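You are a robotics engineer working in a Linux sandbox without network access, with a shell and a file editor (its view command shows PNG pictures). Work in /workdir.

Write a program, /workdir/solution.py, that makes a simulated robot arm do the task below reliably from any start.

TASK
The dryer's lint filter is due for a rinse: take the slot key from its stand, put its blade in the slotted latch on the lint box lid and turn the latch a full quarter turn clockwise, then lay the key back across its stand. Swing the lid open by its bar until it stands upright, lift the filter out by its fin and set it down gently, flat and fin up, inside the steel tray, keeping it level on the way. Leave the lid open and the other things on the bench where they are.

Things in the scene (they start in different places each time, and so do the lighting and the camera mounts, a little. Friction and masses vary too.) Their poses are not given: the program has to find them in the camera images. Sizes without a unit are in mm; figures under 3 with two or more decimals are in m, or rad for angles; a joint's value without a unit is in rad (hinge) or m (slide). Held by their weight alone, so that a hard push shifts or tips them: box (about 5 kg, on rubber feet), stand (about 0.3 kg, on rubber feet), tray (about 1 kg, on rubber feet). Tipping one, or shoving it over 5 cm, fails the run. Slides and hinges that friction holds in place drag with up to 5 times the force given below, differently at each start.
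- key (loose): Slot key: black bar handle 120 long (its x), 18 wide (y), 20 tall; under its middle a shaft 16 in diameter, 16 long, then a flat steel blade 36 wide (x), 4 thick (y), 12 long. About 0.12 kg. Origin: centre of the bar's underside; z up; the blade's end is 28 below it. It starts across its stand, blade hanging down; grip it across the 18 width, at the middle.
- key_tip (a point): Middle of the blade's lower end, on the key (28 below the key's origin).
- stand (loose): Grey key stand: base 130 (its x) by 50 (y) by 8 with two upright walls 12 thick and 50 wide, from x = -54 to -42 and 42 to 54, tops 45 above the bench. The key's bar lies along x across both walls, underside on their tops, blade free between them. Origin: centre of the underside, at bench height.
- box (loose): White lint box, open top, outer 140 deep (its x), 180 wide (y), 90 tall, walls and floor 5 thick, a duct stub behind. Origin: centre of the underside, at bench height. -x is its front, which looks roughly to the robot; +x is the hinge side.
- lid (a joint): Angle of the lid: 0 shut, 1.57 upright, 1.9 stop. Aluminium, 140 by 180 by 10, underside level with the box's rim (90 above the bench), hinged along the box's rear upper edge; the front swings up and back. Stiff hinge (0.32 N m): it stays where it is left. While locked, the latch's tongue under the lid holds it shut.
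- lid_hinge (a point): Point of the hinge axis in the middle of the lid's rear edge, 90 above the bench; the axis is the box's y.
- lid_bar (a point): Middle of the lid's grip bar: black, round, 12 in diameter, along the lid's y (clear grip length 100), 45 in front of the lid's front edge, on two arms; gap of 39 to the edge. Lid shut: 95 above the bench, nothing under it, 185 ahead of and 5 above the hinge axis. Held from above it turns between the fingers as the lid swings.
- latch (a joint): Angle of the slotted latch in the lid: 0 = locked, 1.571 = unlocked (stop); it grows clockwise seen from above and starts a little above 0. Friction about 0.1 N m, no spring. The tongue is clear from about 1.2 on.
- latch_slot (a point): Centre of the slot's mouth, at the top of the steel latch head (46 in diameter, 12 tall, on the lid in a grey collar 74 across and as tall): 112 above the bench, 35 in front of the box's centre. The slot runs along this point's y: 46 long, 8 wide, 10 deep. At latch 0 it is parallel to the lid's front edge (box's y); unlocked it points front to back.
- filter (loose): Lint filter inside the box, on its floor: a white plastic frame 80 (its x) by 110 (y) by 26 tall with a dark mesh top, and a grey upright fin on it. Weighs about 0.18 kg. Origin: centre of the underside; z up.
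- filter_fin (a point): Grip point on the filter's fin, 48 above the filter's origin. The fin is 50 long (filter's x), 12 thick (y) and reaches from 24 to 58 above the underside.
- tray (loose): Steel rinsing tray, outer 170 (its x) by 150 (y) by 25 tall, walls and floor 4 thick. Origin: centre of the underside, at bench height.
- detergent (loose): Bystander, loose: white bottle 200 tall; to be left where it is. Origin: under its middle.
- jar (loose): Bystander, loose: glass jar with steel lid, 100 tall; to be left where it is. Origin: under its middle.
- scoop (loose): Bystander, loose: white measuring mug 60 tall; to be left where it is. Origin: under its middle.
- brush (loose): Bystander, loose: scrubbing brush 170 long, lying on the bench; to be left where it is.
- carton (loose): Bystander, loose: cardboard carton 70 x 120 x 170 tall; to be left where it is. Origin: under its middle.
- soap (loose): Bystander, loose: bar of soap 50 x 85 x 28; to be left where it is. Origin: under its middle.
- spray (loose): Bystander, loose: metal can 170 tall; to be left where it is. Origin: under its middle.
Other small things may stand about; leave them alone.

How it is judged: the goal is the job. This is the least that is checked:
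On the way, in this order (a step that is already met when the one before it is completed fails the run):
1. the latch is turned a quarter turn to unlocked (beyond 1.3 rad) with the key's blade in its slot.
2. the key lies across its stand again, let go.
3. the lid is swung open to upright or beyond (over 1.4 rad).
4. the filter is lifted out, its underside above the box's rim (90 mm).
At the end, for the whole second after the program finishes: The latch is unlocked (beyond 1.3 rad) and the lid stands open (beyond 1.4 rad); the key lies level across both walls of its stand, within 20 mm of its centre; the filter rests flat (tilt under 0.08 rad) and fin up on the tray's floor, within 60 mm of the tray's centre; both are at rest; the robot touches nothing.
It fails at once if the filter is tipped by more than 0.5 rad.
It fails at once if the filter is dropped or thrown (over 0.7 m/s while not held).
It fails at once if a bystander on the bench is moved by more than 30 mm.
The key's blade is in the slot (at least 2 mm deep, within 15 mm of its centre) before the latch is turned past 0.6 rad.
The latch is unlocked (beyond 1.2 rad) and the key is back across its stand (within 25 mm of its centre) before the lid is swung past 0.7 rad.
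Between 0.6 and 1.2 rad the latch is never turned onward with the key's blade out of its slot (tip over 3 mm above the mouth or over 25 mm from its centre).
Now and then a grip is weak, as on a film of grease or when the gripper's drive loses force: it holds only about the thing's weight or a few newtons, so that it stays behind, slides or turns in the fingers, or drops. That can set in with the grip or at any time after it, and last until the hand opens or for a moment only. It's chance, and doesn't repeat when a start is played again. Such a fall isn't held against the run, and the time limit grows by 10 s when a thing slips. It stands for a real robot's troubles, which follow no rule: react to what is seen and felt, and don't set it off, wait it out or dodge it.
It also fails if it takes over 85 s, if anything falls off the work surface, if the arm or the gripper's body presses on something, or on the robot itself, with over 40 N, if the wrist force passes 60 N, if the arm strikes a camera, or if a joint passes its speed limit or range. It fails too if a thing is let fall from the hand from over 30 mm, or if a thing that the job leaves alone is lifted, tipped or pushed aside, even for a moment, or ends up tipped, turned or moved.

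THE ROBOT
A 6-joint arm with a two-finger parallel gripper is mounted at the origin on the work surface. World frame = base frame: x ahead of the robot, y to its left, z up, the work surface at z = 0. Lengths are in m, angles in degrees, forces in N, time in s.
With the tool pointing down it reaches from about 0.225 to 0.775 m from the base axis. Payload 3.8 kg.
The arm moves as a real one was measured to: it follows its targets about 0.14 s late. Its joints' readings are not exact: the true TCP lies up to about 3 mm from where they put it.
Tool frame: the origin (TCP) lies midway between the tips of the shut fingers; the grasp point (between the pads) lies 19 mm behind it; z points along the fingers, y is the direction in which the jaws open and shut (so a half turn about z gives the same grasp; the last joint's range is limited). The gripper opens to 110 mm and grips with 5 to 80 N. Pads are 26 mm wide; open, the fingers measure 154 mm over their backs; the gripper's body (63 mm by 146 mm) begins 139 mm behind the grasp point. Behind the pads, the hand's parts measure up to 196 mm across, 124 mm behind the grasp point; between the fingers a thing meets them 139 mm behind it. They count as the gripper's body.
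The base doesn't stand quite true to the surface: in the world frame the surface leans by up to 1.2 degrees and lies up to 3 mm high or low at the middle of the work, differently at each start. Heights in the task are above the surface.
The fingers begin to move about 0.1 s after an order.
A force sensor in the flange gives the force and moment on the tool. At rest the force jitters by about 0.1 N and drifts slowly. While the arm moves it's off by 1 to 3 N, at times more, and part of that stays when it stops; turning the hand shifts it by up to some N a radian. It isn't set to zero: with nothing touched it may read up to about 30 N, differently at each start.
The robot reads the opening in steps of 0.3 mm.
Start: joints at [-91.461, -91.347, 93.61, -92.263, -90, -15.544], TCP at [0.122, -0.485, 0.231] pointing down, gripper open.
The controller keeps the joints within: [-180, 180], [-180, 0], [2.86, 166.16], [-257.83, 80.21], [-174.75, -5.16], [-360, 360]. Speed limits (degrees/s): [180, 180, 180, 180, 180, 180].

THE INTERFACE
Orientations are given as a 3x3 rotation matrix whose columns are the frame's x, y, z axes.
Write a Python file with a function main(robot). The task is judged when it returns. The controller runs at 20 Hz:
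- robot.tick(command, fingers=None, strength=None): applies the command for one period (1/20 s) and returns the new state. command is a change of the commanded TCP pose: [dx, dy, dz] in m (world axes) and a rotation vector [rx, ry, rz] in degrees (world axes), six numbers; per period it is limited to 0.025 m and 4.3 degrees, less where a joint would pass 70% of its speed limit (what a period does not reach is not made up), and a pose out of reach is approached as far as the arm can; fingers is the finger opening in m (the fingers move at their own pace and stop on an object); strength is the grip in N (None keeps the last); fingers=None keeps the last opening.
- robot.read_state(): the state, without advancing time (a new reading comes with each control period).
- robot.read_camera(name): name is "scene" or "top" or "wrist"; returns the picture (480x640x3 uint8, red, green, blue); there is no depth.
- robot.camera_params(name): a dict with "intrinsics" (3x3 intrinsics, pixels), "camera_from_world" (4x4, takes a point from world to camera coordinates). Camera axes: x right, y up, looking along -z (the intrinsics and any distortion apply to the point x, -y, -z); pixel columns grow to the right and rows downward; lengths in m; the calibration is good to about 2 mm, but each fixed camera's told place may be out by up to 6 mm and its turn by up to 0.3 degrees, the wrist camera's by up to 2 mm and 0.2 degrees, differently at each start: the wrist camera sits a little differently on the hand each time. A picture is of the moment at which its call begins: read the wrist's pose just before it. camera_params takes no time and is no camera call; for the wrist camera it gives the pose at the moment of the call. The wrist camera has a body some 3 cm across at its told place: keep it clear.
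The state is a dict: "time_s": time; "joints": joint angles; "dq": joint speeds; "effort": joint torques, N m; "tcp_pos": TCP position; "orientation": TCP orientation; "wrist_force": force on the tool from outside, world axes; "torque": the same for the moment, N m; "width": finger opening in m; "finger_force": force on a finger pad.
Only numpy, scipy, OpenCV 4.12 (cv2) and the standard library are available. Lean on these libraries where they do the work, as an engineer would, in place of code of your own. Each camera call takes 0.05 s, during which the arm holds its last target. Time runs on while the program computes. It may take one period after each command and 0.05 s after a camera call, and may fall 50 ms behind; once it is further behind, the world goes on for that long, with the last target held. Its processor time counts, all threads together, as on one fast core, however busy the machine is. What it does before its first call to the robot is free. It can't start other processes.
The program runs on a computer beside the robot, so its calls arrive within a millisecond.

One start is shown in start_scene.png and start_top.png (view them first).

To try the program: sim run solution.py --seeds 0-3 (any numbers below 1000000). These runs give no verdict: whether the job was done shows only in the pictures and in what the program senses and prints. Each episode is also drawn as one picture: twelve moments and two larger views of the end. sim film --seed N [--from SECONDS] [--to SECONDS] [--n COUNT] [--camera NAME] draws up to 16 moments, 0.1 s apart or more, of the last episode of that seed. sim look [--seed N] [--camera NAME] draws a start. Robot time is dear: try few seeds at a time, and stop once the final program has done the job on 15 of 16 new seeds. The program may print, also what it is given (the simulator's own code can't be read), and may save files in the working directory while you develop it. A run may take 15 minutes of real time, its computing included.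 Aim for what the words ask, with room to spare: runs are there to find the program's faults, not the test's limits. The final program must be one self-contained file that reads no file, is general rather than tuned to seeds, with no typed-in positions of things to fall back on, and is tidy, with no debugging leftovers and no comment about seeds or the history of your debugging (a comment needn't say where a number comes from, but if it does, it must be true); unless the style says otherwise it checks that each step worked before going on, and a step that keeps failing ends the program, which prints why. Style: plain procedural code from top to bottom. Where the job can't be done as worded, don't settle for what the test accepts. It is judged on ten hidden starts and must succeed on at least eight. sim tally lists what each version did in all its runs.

View /workdir/start_scene.png

View /workdir/start_top.png

```bash
cd /workdir; ls -la; sim --help; sim run --help; sim film --help; sim look --help; nproc; python3 -c "import cv2,scipy,numpy;print(cv2.__version__,scipy.__version__,numpy.__version__)"
```

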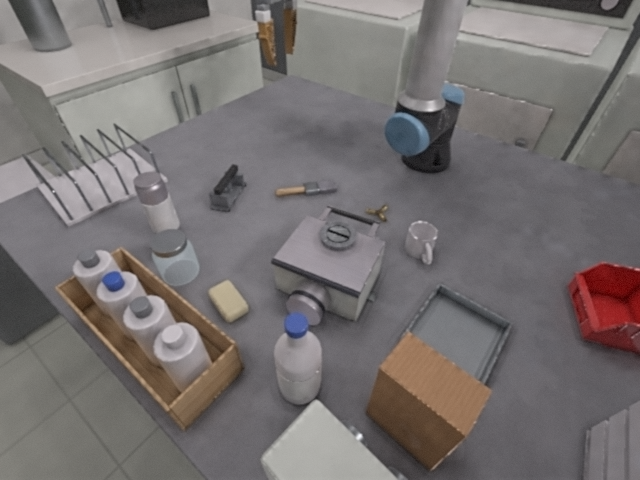

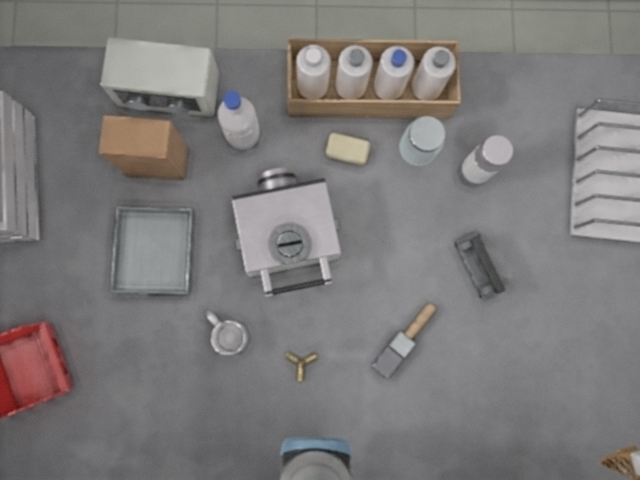

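```text
total 740
drwxr-xr-x  3 agent agent   4096 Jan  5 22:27 .
drwxr-xr-x 23 root  root    4096 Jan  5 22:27 ..
drwxr-xr-x  2 agent agent   4096 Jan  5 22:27 pics
-rw-r--r--  1 agent agent 388608 Jan  1  1970 start_scene.png
-rw-r--r--  1 agent agent 355415 Jan  1  1970 start_top.png
usage: sim [-h] {run,look,film,tally} ...

positional arguments:
  {run,look,film,tally}

options:
  -h, --help            show this help message and exit
usage: sim run [-h] [--seeds SEEDS] [--film] program

positional arguments:
  program

options:
  -h, --help     show this help message and exit
  --seeds SEEDS
  --film
usage: sim film [-h] [--seed SEED] [--from START] [--to STOP] [--n N]
                [--camera CAMERA]

options:
  -h, --help       show this help message and exit
  --seed SEED
  --from START
  --to STOP
  --n N
  --camera CAMERA
usage: sim look [-h] [--seed SEED] [--camera CAMERA]

options:
  -h, --help       show this help message and exit
  --seed SEED
  --camera CAMERA
4
4.12.0 1.16.1 2.3.5
```

```bash
cd /workdir; for s in 1 2 3 4 5 6 7 8; do sim look --seed $s --camera top; done; sim look --seed 1 --camera wrist; sim look --seed 1; ls pics; sim tally
```

```text
picture: /workdir/pics/look_1.png
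picture: /workdir/pics/look_2.png
picture: /workdir/pics/look_3.png
picture: /workdir/pics/look_4.png
picture: /workdir/pics/look_5.png
picture: /workdir/pics/look_6.png
picture: /workdir/pics/look_7.png
picture: /workdir/pics/look_8.png
picture: /workdir/pics/look_9.png
picture: /workdir/pics/look_10.png
look_1.png
look_10.png
look_2.png
look_3.png
look_4.png
look_5.png
look_6.png
look_7.png
look_8.png
look_9.png
no runs yet
```

```bash
cd /workdir; python3 -c "
import cv2,numpy as np
im=[cv2.imread(f'pics/look_{i}.png') for i in range(1,11)]
print([i.shape for i in im])
im=[cv2.resize(i,(640,480)) for i in im]
cv2.imwrite('m.png',np.vstack([np.hstack(im[i:i+3]) for i in (0,3,6)]))"
```

View /workdir/m.png

```text
[(480, 640, 3), (480, 640, 3), (480, 640, 3), (480, 640, 3), (480, 640, 3), (480, 640, 3), (480, 640, 3), (480, 640, 3), (480, 640, 3), (480, 640, 3)]
```

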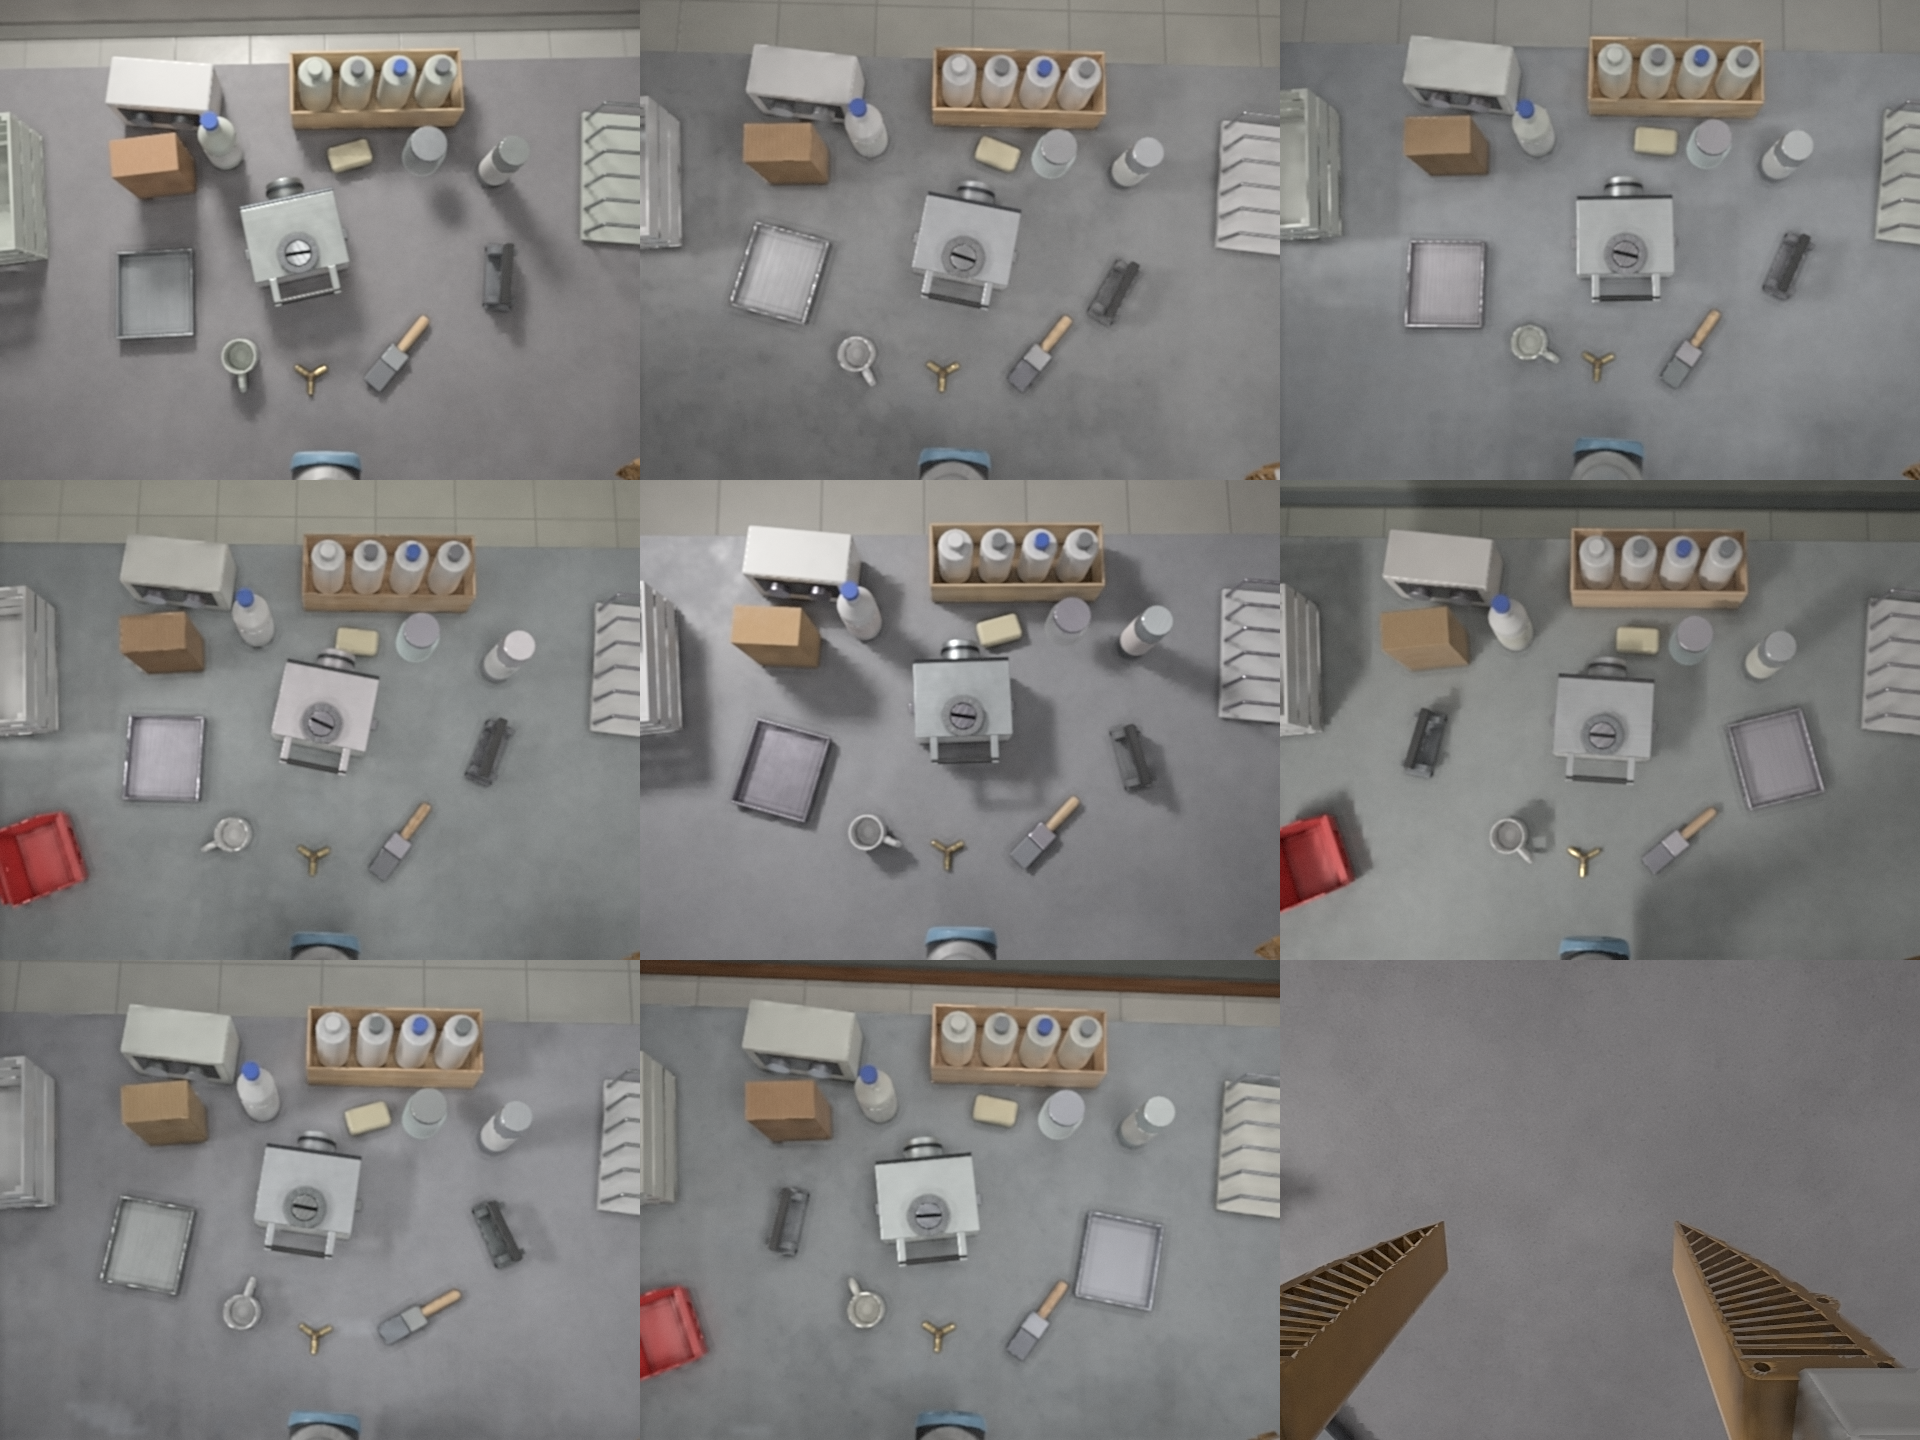

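```bash
cd /workdir; mkdir -p d; cat > p0.py <<'E'
import numpy as np, pickle, time, glob
np.set_printoptions(precision=4,suppress=True)
def main(robot):
    s=robot.read_state(); print(s)
    out={'s':s}
    for c in ('top','scene','wrist'):
        p=robot.camera_params(c); print(c,p); print(np.linalg.inv(p['camera_from_world']))
        out[c]=(robot.read_camera(c),p)
    T=np.eye(4);T[:3,:3]=s['orientation'];T[:3,3]=s['tcp_pos']
    print(np.linalg.inv(T)@np.linalg.inv(p['camera_from_world']))
    pickle.dump(out,open('d/p0_%d.pkl'%int(abs(s['wrist_force'][0])*1e4),'wb'))
E
time sim run p0.py --seeds 1; ls d
```

```text
seed 1: ran (1.45 s)
  peaks (forces smoothed over 0.04 s; joint_speed as a share of its limit): {'wrist_N': 0.03, 'joint_speed': 0.0}
  printed:
    {'time_s': 0.0, 'joints': array([-91.4613, -91.3464,  93.6098, -92.2636, -90.0002, -15.5441]), 'dq': array([ 0.0034,  0.0065, -0.0762,  0.0278,  0.0493,  0.0575]), 'effort': array([  0.4541, -23.4027, -24.5289,  -2.8266,   0.0838,   0.028 ]), 'tcp_pos': array([ 0.1217, -0.485 ,  0.2311]), 'orientation': array([[-0.2433,  0.9699, -0.    ],
           [ 0.9699,  0.2433, -0.    ],
           [-0.    , -0.    , -1.    ]]), 'wrist_force': array([ 1.1088, -8.3396, -3.6182]), 'torque': array([-0.0884,  0.0067, -0.0198]), 'finger_force': 0.0, 'width': 0.110424}
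    top {'intrinsics': array([[618.9649,   0.    , 322.026 ],
           [  0.    , 618.9649, 237.5258],
           [  0.    ,   0.    ,   1.    ]]), 'camera_from_world': array([[-0.0203, -0.9998, -0.0014,  0.0118],
           [ 0.9892, -0.0203,  0.1449, -0.5798],
           [-0.1449,  0.0016,  0.9894, -1.1728],
           [ 0.    ,  0.    ,  0.    ,  1.    ]])}
    [[-0.0203  0.9892 -0.1449  0.4038]
     [-0.9998 -0.0203  0.0016  0.0019]
     [-0.0014  0.1449  0.9894  1.2445]
     [ 0.      0.      0.      1.    ]]
    scene {'intrinsics': array([[346.8905,   0.    , 316.7615],
           [  0.    , 346.8905, 237.5523],
           [  0.    ,   0.    ,   1.    ]]), 'camera_from_world': array([[-0.5704,  0.8213,  0.0142,  0.3147],
           [-0.5763, -0.4124,  0.7056,  0.2727],
           [ 0.5853,  0.3942,  0.7085, -1.0887],
           [ 0.    ,  0.    ,  0.    ,  1.    ]])}
    [[-0.5704 -0.5763  0.5853  0.9739]
     [ 0.8213 -0.4124  0.3942  0.2833]
     [ 0.0142  0.7056  0.7085  0.5745]
     [ 0.      0.      0.      1.    ]]
    wrist {'intrinsics': array([[482.4627,   0.    , 326.074 ],
           [  0.    , 482.4627, 232.5475],
           [  0.    ,   0.    ,   1.    ]]), 'camera_from_world': array([[-0.97  , -0.2429, -0.0005, -0.0197],
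           [ 0.2356, -0.9404, -0.2451, -0.4528],
           [ 0.0591, -0.2379,  0.9695, -0.5809],
           [ 0.    ,  0.    ,  0.    ,  1.    ]])}
    [[-0.97    0.2356  0.0591  0.1219]
     [-0.2429 -0.9404 -0.2379 -0.5688]
     [-0.0005 -0.2451  0.9695  0.4522]
     [ 0.      0.      0.      1.    ]]
    [[ 0.0004 -0.9695 -0.2451 -0.0813]
     [-1.     -0.0003 -0.0006 -0.0202]
     [ 0.0005  0.2451 -0.9695 -0.2211]
     [ 0.      0.      0.      1.    ]]
1 run
p0_11087.pkl

real	0m2.037s
user	0m0.020s
sys	0m0.008s
```

```bash
cd /workdir; rm d/*; cat > p0.py <<'E'
import numpy as np, pickle, time, glob
def main(robot):
    s=robot.read_state()
    out={'s':s}
    for c in ('top','scene','wrist'):
        p=robot.camera_params(c)
        out[c]=(robot.read_camera(c),p)
    n='d/p0_%d.pkl'%int(abs(s['wrist_force'][0])*1e4)
    pickle.dump(out,open(n,'wb')); print(n)
    T=np.eye(4);T[:3,:3]=s['orientation'];T[:3,3]=s['tcp_pos']
    print((np.linalg.inv(T)@np.linalg.inv(p['camera_from_world']))[:3,2:].T.round(4).tolist(), p['intrinsics'][[0,0,1],[0,2,2]])
E
sim run p0.py --seeds 0-9 > o.txt; grep -E "\[\[" o.txt; i=0; for f in $(grep -o "d/p0.*pkl" o.txt); do mv $f d/s$i.pkl; i=$((i+1)); done
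python3 -c "
import cv2,numpy as np,pickle
rows=[]
for i in (0,1,5,6):
    d=pickle.load(open(f'd/s{i}.pkl','rb'))
    rows.append(cv2.resize(d['top'][0][170:350,80:560,::-1],None,fx=3,fy=3,interpolation=cv2.INTER_CUBIC))
cv2.imwrite('m.png',np.vstack(rows))"
```

View /workdir/m.png

```text
    [[-0.2451, -0.0006, -0.9695], [-0.0813, -0.0202, -0.2211]] [482.46265205 326.07401297 232.54751794]
    [[-0.2451, -0.0006, -0.9695], [-0.0813, -0.0202, -0.2211]] [482.46265205 326.07401297 232.54751794]
    [[-0.2451, -0.0006, -0.9695], [-0.0813, -0.0202, -0.2211]] [482.46265205 326.07401297 232.54751794]
    [[-0.2451, -0.0006, -0.9695], [-0.0813, -0.0202, -0.2211]] [482.46265205 326.07401297 232.54751794]
    [[-0.2451, -0.0006, -0.9695], [-0.0813, -0.0202, -0.2211]] [482.46265205 326.07401297 232.54751794]
    [[-0.2451, -0.0006, -0.9695], [-0.0813, -0.0202, -0.2211]] [482.46265205 326.07401297 232.54751794]
    [[-0.2451, -0.0006, -0.9695], [-0.0813, -0.0202, -0.2211]] [482.46265205 326.07401297 232.54751794]
    [[-0.2451, -0.0006, -0.9695], [-0.0813, -0.0202, -0.2211]] [482.46265205 326.07401297 232.54751794]
    [[-0.2451, -0.0006, -0.9695], [-0.0813, -0.0202, -0.2211]] [482.46265205 326.07401297 232.54751794]
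    [[-0.2451, -0.0006, -0.9695], [-0.0813, -0.0202, -0.2211]] [482.46265205 326.07401297 232.54751794]
```

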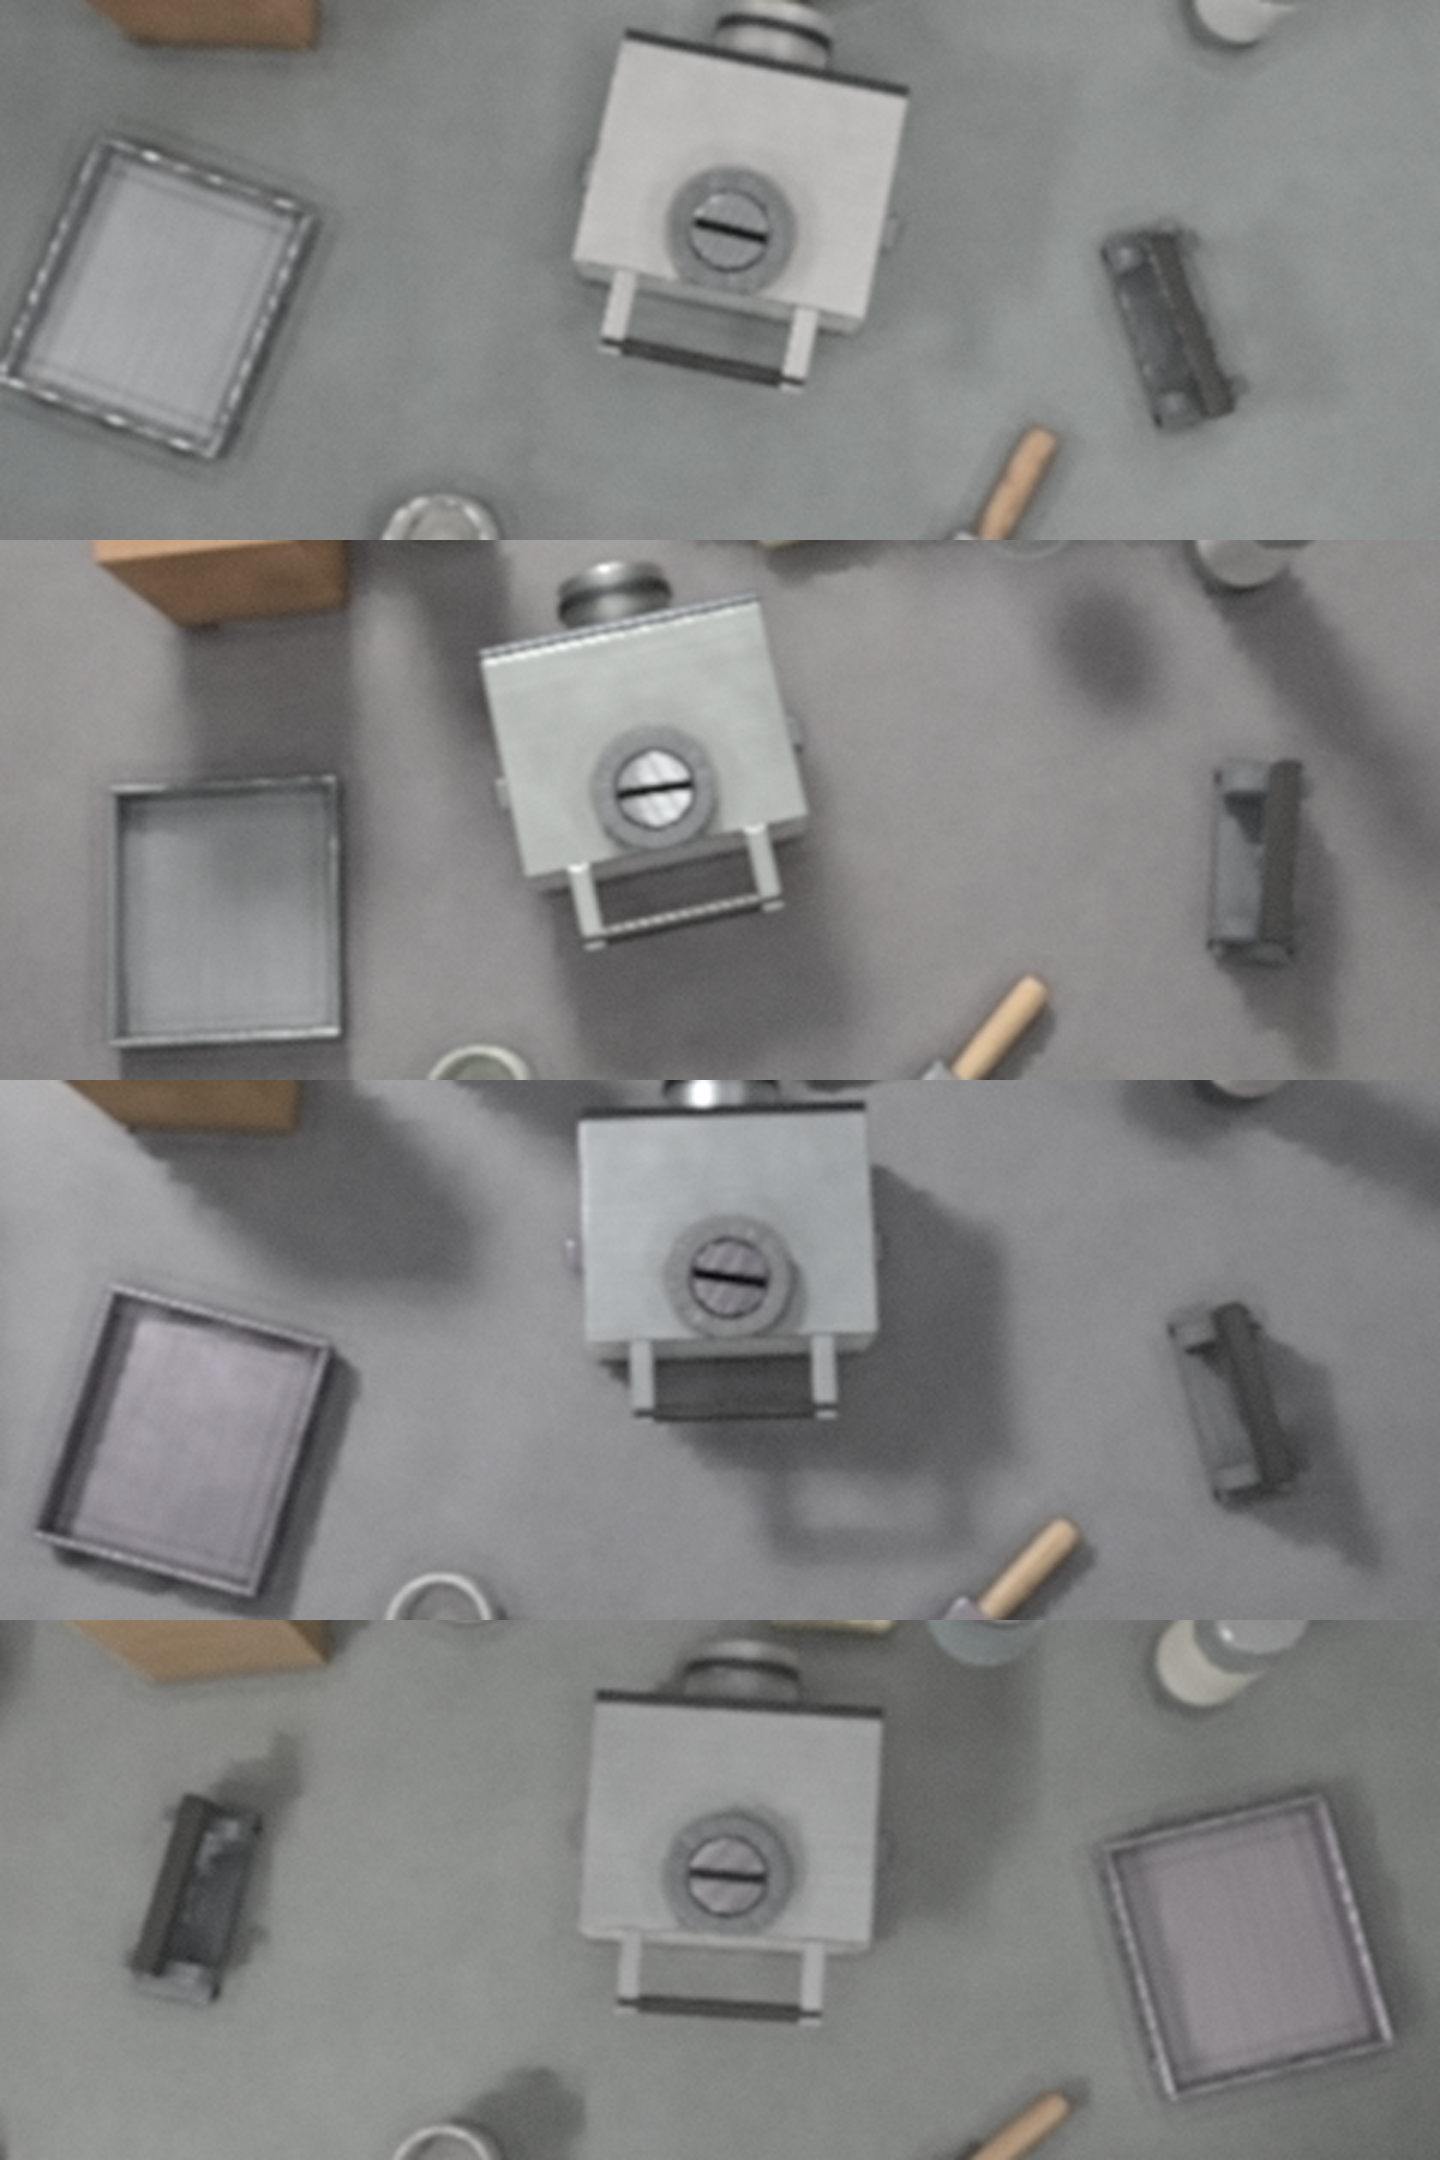

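```bash
cd /workdir; cat > vis.py <<'E'
import numpy as np, cv2
from scipy.spatial.transform import Rotation
from scipy.optimize import least_squares
from scipy.ndimage import map_coordinates
cv2.setNumThreads(1)
def rot_z(a):
    return Rotation.from_euler('z',a).as_matrix()
def project(view,pts):
    T=view['T']; c=(pts@T[:3,:3].T+T[:3,3])*[1,-1,-1]
    u=c@view['K'].T
    return u[...,:2]/u[...,2:]
def mkview(img,p):
    return dict(rgb=img,grey=cv2.cvtColor(img,cv2.COLOR_RGB2GRAY).astype(np.float32),K=np.array(p['intrinsics']),T=np.array(p['camera_from_world']))
def rectify(view,centre,half,step):
    """columns along world x, rows along world y"""
    size=tuple(int(2*h/step)+1 for h in half)
    plane=np.array([[step,0,centre[0]-half[0]],[0,step,centre[1]-half[1]],[0,0,centre[2]],[0,0,1]])
    H=view['K']@np.diag([1,-1,-1])@view['T'][:3]@plane
    return cv2.warpPerspective(view['grey'],H,size,flags=cv2.INTER_LINEAR|cv2.WARP_INVERSE_MAP,borderMode=cv2.BORDER_REPLICATE)
def line(a,b,z,sign=0,gap=0.002):
    """rows: point, normal (to the right of a->b), sign"""
    a,b=np.array(a,float),np.array(b,float); L=np.linalg.norm(b-a); n=max(int(L/gap),3)
    t=(np.arange(n)+.5)/n; d=(b-a)/L
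    return np.array([[*(a+s*(b-a)),z,d[1],-d[0],0,sign] for s in t])
def rect(lx,ly,z,sign=0,gap=0.002):
    c=np.array([[-1,-1],[1,-1],[1,1],[-1,1],[-1,-1]])*[lx/2,ly/2]
    return np.vstack([line(c[i],c[i+1],z,sign,gap) for i in range(4)])
def circle(x,r,z,sign=0,gap=0.002):
    return np.array([[x+r*np.cos(a),r*np.sin(a),z,np.cos(a),np.sin(a),0,sign] for a in np.arange(0,2*np.pi,gap/r)])
def search(view,model,centre,half,step,yaws):
    reach=np.linalg.norm(model[:,:2],axis=1).max()+2*step
    n=int(reach/step)+1; half=np.array(half)+n*step
    g=np.log(rectify(view,centre,half,step)+10)
    g=cv2.GaussianBlur(g,(0,0),0.8)
    gx,gy=cv2.Sobel(g,cv2.CV_32F,1,0,scale=1/8),cv2.Sobel(g,cv2.CV_32F,0,1,scale=1/8)
    m=np.sqrt(gx*gx+gy*gy+0.025**2); gx/=m; gy/=m
    F=cv2.GaussianBlur(np.dstack([gx,gy,gx*gx-gy*gy,2*gx*gy]),(0,0),0.8)
    best=(-9,)
    for yaw in yaws:
        R=rot_z(yaw); p=np.rint(model[:,:3]@R.T/step).astype(int)+n; nx,ny,_=(model[:,3:6]@R.T).T; s=model[:,6]
        t=np.zeros((2*n+1,2*n+1,4),np.float32)
        np.add.at(t,(p[:,1],p[:,0]),np.c_[s*nx,s*ny,(s==0)*(nx*nx-ny*ny),(s==0)*2*nx*ny]/len(model))
        _,sc,_,loc=cv2.minMaxLoc(cv2.matchTemplate(F,t,cv2.TM_CCORR))
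        if sc>best[0]: best=(sc,np.array([*(centre[:2]-half+(np.array(loc)+n)*step),centre[2],yaw]))
    return best
LID=np.vstack([line((-.07,-.09),(.066,-.09),0,-1),line((.066,.09),(-.07,.09),0,-1),line((.066,-.09),(.066,.09),0,-1),circle(-.035,.037,0,1),
   *[np.vstack([line((-.11,y-.006),(-.075,y-.006),0,-1),line((-.075,y+.006),(-.11,y+.006),0,-1)]) for y in (-.056,.056)]])
TRAY=rect(.166,.146,0)
KEY=rect(.12,.018,0,1)
def draw(img,view,model,pose,col,k=1):
    for u in project(view,model[:,:3]@rot_z(pose[3]).T+pose[:3]):
        cv2.circle(img,tuple(np.rint((u+.5)*k-.5).astype(int).tolist()),0 if k==1 else 1,col,-1)
E
cat > t1.py <<'E'
from vis import *
import pickle,time
np.set_printoptions(precision=3,suppress=True)
ims=[]
for i in range(10):
    d=pickle.load(open(f'd/s{i}.pkl','rb')); v=mkview(*d['top']); im=v['rgb'][...,::-1].copy()
    for nm,M,z,Y in (('lid',LID,.1,np.arange(-42,43,3)),('tray',TRAY,.025,np.arange(-90,90,3)),('key',KEY,.065,np.arange(-90,90,4))):
        t=time.process_time(); sc,p=search(v,M,np.array([.5,0,z]),(.25,.48),.0025,np.radians(Y)); print(i,nm,round(sc,2),p[:3],np.degrees(p[3]).round(),round(time.process_time()-t,2))
        draw(im,v,M,p,(0,0,255))
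    ims.append(im[120:400])
cv2.imwrite('m.png',np.vstack([np.hstack(ims[i:i+2]) for i in range(0,10,2)]))
E
python3 t1.py
```

View /workdir/m.png

```text
0 lid 0.87 [ 0.595 -0.023  0.1  ] -12.0 0.39
0 tray 0.64 [0.52  0.35  0.025] -21.0 0.7
0 key 0.71 [0.6   0.307 0.065] 70.0 0.53
1 lid 0.75 [0.585 0.055 0.1  ] 12.0 0.37
1 tray 0.72 [0.478 0.33  0.025] 0.0 0.7
1 key 0.79 [ 0.353 -0.162  0.065] -34.0 0.53
2 lid 0.77 [ 0.575 -0.023  0.1  ] -12.0 0.36
2 tray 0.62 [0.518 0.333 0.025] -15.0 0.69
2 key 0.81 [ 0.485 -0.32   0.065] -30.0 0.53
3 lid 0.74 [ 0.562 -0.028  0.1  ] 3.0 0.38
3 tray 0.69 [0.463 0.32  0.025] 0.0 0.72
3 key 0.82 [ 0.518 -0.352  0.065] -26.0 0.57
4 lid 0.87 [0.603 0.002 0.1  ] -12.0 0.39
4 tray 0.71 [0.512 0.323 0.025] 0.0 0.73
4 key 0.85 [0.338 0.47  0.065] 22.0 0.56
5 lid 0.68 [ 0.605 -0.013  0.1  ] 0.0 0.4
5 tray 0.82 [0.478 0.343 0.025] -15.0 0.75
5 key 0.88 [0.477 0.395 0.065] -14.0 0.54
6 lid 0.81 [ 0.585 -0.018  0.1  ] -3.0 0.38
6 tray 0.65 [ 0.522 -0.355  0.025] 15.0 0.7
6 key 0.88 [0.338 0.468 0.065] 22.0 0.55
7 lid 0.84 [0.59  0.037 0.1  ] -6.0 0.37
7 tray 0.63 [0.49  0.34  0.025] -9.0 0.7
7 key 0.76 [0.45  0.26  0.065] -10.0 0.54
8 lid 0.85 [0.575 0.045 0.1  ] 6.0 0.39
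8 tray 0.65 [ 0.465 -0.332  0.025] -9.0 0.74
8 key 0.86 [0.335 0.463 0.065] 22.0 0.56
9 lid 0.64 [ 0.607 -0.018  0.1  ] 6.0 0.39
9 tray 0.7 [ 0.465 -0.332  0.025] -18.0 0.73
9 key 0.86 [0.345 0.468 0.065] 22.0 0.55
```

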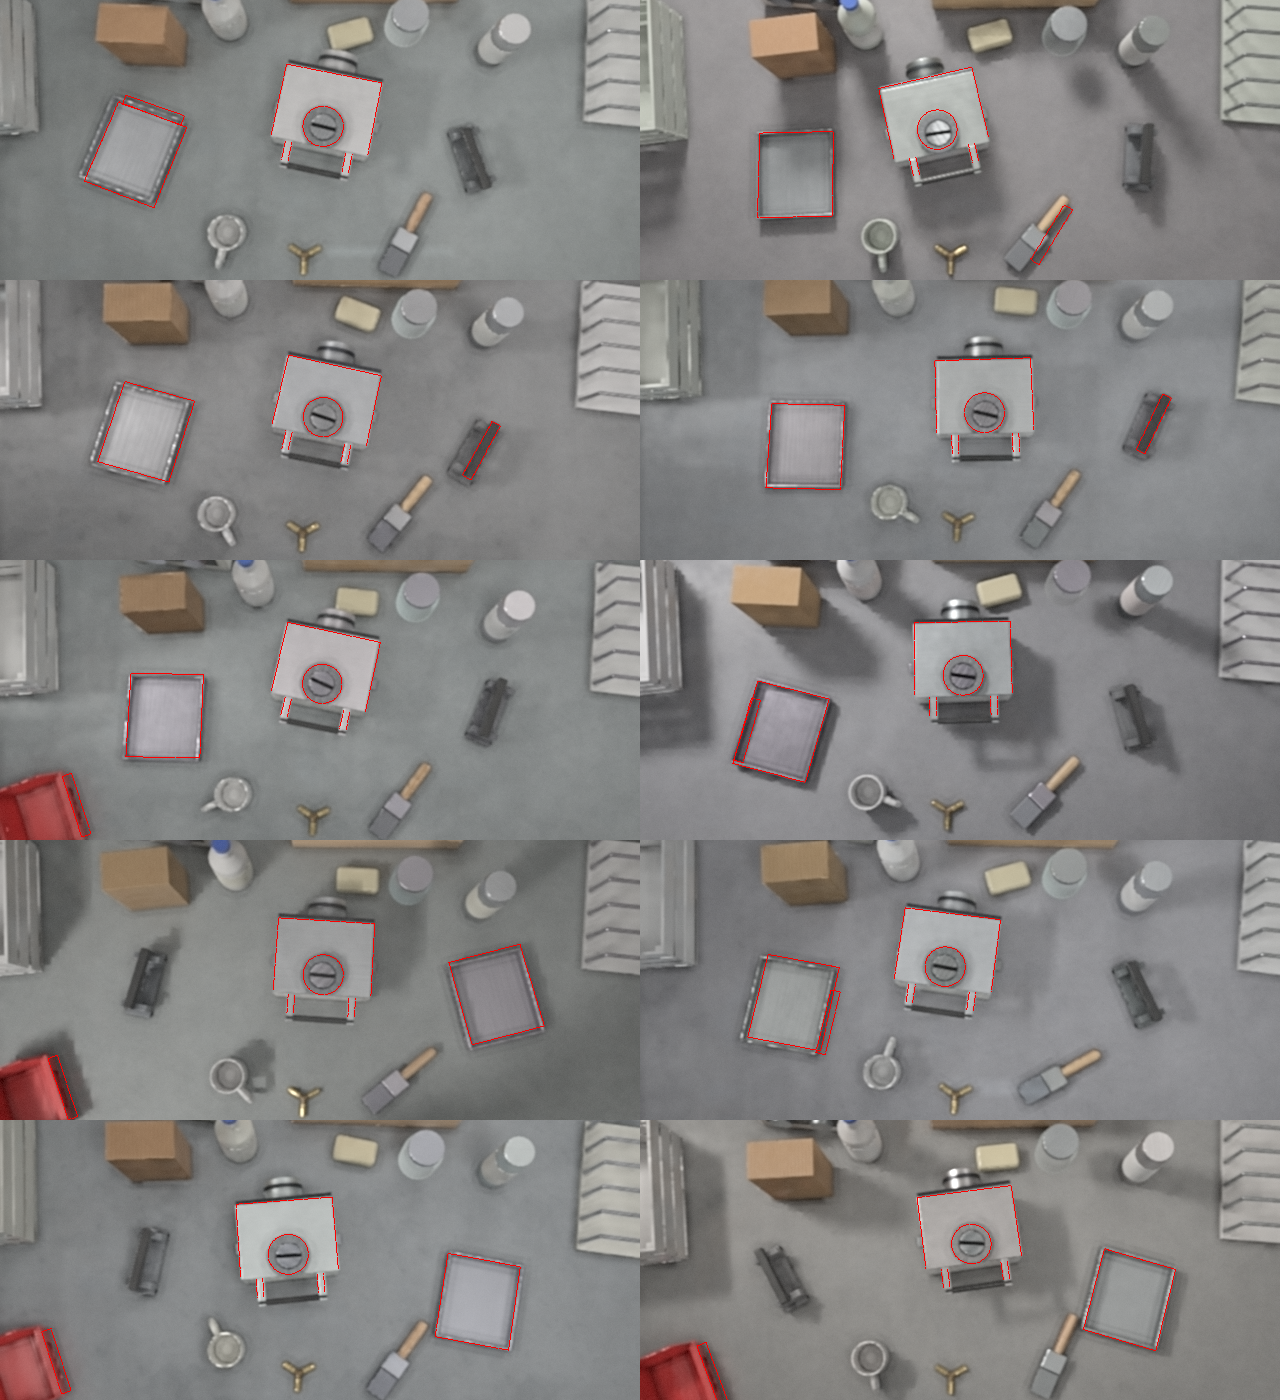

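```bash
cd /workdir; cat >> vis.py <<'E'
def dark_patch(view,size,centre,half,step,yaws,rim=0.012):
    n=int((np.hypot(*size)/2+2*rim)/step)+1; half=np.array(half)+n*step
    g=np.log(rectify(dict(view,grey=view['rgb'].max(axis=2).astype(np.float32)),centre,half,step)+10)
    X,Y=np.meshgrid(*[np.arange(-n,n+1)*step]*2); best=(-9,)
    for yaw in yaws:
        u,v=X*np.cos(yaw)+Y*np.sin(yaw),Y*np.cos(yaw)-X*np.sin(yaw)
        du,dv=abs(u)-size[0]/2,abs(v)-size[1]/2
        ring=(np.maximum(du,dv)>rim/3)&(np.maximum(du,dv)<rim*4/3)
        masks=[(du<0)&(dv<0),ring&(dv<0)&(u>0),ring&(dv<0)&(u<0),ring&(du<0)&(v>0),ring&(du<0)&(v<0)]
        m=[cv2.matchTemplate(g,(k/k.sum()).astype(np.float32),cv2.TM_CCORR) for k in masks]
        _,sc,_,loc=cv2.minMaxLoc((np.min(m[1:],axis=0)+np.mean(m[1:],axis=0))/2-m[0])
        if sc>best[0]: best=(sc,np.array([*(centre[:2]-half+(np.array(loc)+n)*step),centre[2],yaw]))
    return best
E
cat > t1.py <<'E'
from vis import *
import pickle,time
np.set_printoptions(precision=3,suppress=True)
for i in range(10):
    d=pickle.load(open(f'd/s{i}.pkl','rb')); v=mkview(*d['top'])
    t=time.process_time(); sc,p=dark_patch(v,(.125,.055),np.array([.5,0,.03]),(.25,.48),.005,np.radians(np.arange(-90,90,6))); print(i,round(sc,2),p[:3],np.degrees(p[3]).round(),round(time.process_time()-t,2))
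    print('    other side',dark_patch(v,(.125,.055),np.array([.5,-np.sign(p[1])*.15,.03]),(.25,.33),.005,np.radians(np.arange(-90,90,6))))
E
python3 t1.py
cat > mot.py <<'E'
import pickle
np.set_printoptions(precision=4,suppress=True,linewidth=150)
cmd={}; LOG=[]; SH=[]
def down(yaw): return rot_z(yaw)@np.diag([1.,-1,-1])
def step(robot,pos=None,R=None,**k):
    pos=cmd['p'] if pos is None else pos; R=cmd['R'] if R is None else R
    s=robot.tick(np.r_[pos-cmd['p'],Rotation.from_matrix(R@cmd['R'].T).as_rotvec(degrees=True)],**k)
    cmd.update(p=np.array(pos),R=R); LOG.append(dict(s,cp=cmd['p'],cR=R)); return s
def wait(robot,n,**k):
    for _ in range(n): s=step(robot,**k)
    return s
def move(robot,pos,R=None,v=.3,w=70,stop=None,**k):
    p0,R0=cmd['p'],cmd['R']; R=R0 if R is None else R; rv=Rotation.from_matrix(R@R0.T).as_rotvec()
    d=np.linalg.norm(pos-p0); T=max(1.5*d/v,1.5*np.degrees(np.linalg.norm(rv))/w,np.sqrt(6*d/1.5),.1); n=int(np.ceil(T*20))
    for t in np.arange(1,n+1)/n:
        a=t*t*(3-2*t); s=step(robot,p0+a*(pos-p0),Rotation.from_rotvec(a*rv).as_matrix()@R0,**k)
        if stop and stop(s): return True
def shot(robot,tag,c='wrist'):
    s=robot.read_state(); p=robot.camera_params(c); im=robot.read_camera(c); SH.append((tag,im,p,s)); 
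    print(tag,round(s['time_s'],2),'err',(s['tcp_pos']-cmd['p'])*1e3,Rotation.from_matrix(s['orientation']@cmd['R'].T).as_rotvec(degrees=True),s['wrist_force'],s['width'],s['finger_force'])
    return mkview(im,p)
E
cat > b1.py <<'E'
def main(robot):
    s=robot.read_state(); cmd.update(p=s['tcp_pos'],R=s['orientation']); name='d/r_%d.pkl'%int(abs(s['wrist_force'][0])*1e4)
    v=shot(robot,'top','top'); shot(robot,'start')
    _,lid=search(v,LID,np.array([.5,0,.1]),(.25,.48),.0025,np.radians(np.arange(-42,43,3)))
    _,tray=search(v,TRAY,np.array([.5,0,.025]),(.25,.48),.0025,np.radians(np.arange(-42,43,3)))
    _,st=dark_patch(v,(.125,.055),np.array([.5,0,.03]),(.25,.48),.005,np.radians(np.arange(-90,90,6)))
    print(lid,tray,st)
    move(robot,np.r_[st[:2],.2],down(st[3])); move(robot,np.r_[st[:2],.09]); wait(robot,8); shot(robot,'key0')
    move(robot,np.r_[st[:2],.09]+rot_z(st[3])@[.06,-.02,0]); wait(robot,8); shot(robot,'key1')
    move(robot,np.r_[st[:2],.17])
    sl=lid[:3]+rot_z(lid[3])@[-.035,0,.012]
    move(robot,sl+[0,0,.05],down(lid[3])); wait(robot,8); shot(robot,'slot0')
    move(robot,sl+[0,0,.05],down(lid[3]+np.pi/2)); wait(robot,8); shot(robot,'slot1')
    wait(robot,30,fingers=0.0); shot(robot,'shut')
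    move(robot,np.r_[tray[:2],.17],down(tray[3]),fingers=.11); wait(robot,8); shot(robot,'tray')
    pickle.dump((SH,LOG),open(name,'wb')); print(name)
E
cat vis.py mot.py b1.py > p1.py; sim run p1.py --seeds 0-1
```

```text
0 0.37 [ 0.505 -0.295  0.03 ] 12.0 0.04
    other side (0.18498754501342773, array([ 0.49 , -0.01 ,  0.03 ,  1.257]))
1 0.28 [0.74  0.255 0.03 ] 30.0 0.04
    other side (0.2220158576965332, array([ 0.485, -0.365,  0.03 ,  0.314]))
2 0.26 [ 0.485 -0.31   0.03 ] -30.0 0.04
    other side (0.18337059020996094, array([ 0.465, -0.01 ,  0.03 ,  1.047]))
3 0.31 [ 0.52 -0.35  0.03] -18.0 0.04
    other side (0.22841405868530273, array([ 0.46 , -0.02 ,  0.03 , -1.466]))
4 0.32 [ 0.525 -0.32   0.03 ] -18.0 0.04
    other side (0.21950387954711914, array([ 0.7  , -0.085,  0.03 , -1.361]))
5 0.3 [0.5  0.   0.03] -90.0 0.04
    other side (0.30138492584228516, array([ 0.5  ,  0.   ,  0.03 , -1.571]))
6 0.38 [0.55  0.325 0.03 ] -12.0 0.04
    other side (0.2098855972290039, array([ 0.69 , -0.04 ,  0.03 , -1.152]))
7 0.36 [ 0.525 -0.325  0.03 ] 18.0 0.04
    other side (0.19591712951660156, array([ 0.695, -0.03 ,  0.03 ,  1.361]))
8 0.23 [0.47 0.02 0.03] -90.0 0.04
    other side (0.23334932327270508, array([ 0.47 ,  0.02 ,  0.03 , -1.571]))
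9 0.31 [0.515 0.34  0.03 ] 18.0 0.04
    other side (0.29254627227783203, array([ 0.505, -0.02 ,  0.03 , -1.466]))
seed 0: ran (15.57 s, 0.78 s of it while the program computed)
  peaks (forces smoothed over 0.04 s; joint_speed as a share of its limit): {'wrist_N': 1.4, 'joint_speed': 0.55}
  printed:
    top 0.0 err [0. 0. 0.] [0. 0. 0.] [  4.6171   8.3737 -13.994 ] 0.110424 0.0
    start 0.05 err [0. 0. 0.] [-0.     -0.     -0.0007] [  4.5602   8.3432 -14.0031] 0.110424 0.0
    [ 0.595  -0.0225  0.1    -0.2094] [ 0.52    0.35    0.025  -0.3665] [ 0.505  -0.295   0.03    0.2094]
    key0 4.12 err [-0.0099  0.0059  0.0408] [ 0.0025  0.003  -0.0006] [ 10.9782  -1.7241 -13.8675] 0.110424 0.0
    key1 5.12 err [-0.0506  0.0135 -0.0203] [0.0011 0.0006 0.0008] [ 10.4382  -2.0952 -14.6915] 0.110424 0.0
    slot0 7.67 err [-0.0084 -0.022  -0.0008] [0.0006 0.0003 0.0067] [ 10.4112  -5.382  -14.4569] 0.110424 0.0
    slot1 10.07 err [ 0.0001 -0.0015 -0.0004] [-0.0003 -0.0001 -0.0103] [  7.6541   6.0756 -13.4658] 0.110424 0.0
    shut 11.62 err [ 0.0001 -0.0015 -0.0004] [-0.0003 -0.0001 -0.0007] [  7.8219   6.216  -13.4463] 0.000321 0.0
    tray 14.22 err [-0.0022 -0.0098 -0.0023] [ 0.0005 -0.      0.0101] [  8.6158  -6.0447 -14.2758] 0.11010299999999999 0.0
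    d/r_46170.pkl
seed 1: stopped at 6.17 s: the force at the wrist passed 60 N (6.17 s, 0.78 s of it while the program computed)
  peaks (forces smoothed over 0.04 s; joint_speed as a share of its limit): {'wrist_N': 63.9, 'joint_speed': 0.36}
  printed:
    top 0.0 err [0. 0. 0.] [0. 0. 0.] [ 1.1088 -8.3396 -3.6182] 0.110424 0.0
    start 0.05 err [0. 0. 0.] [0. 0. 0.] [ 1.0884 -8.3173 -3.393 ] 0.110424 0.0
    [0.585  0.055  0.1    0.2094] [0.4775 0.33   0.025  0.    ] [0.74   0.255  0.03   0.5236]
seed 0 drawn, picture: /workdir/pics/film_13_0.png
seed 1 drawn, picture: /workdir/pics/film_13_1.png
2 run
```

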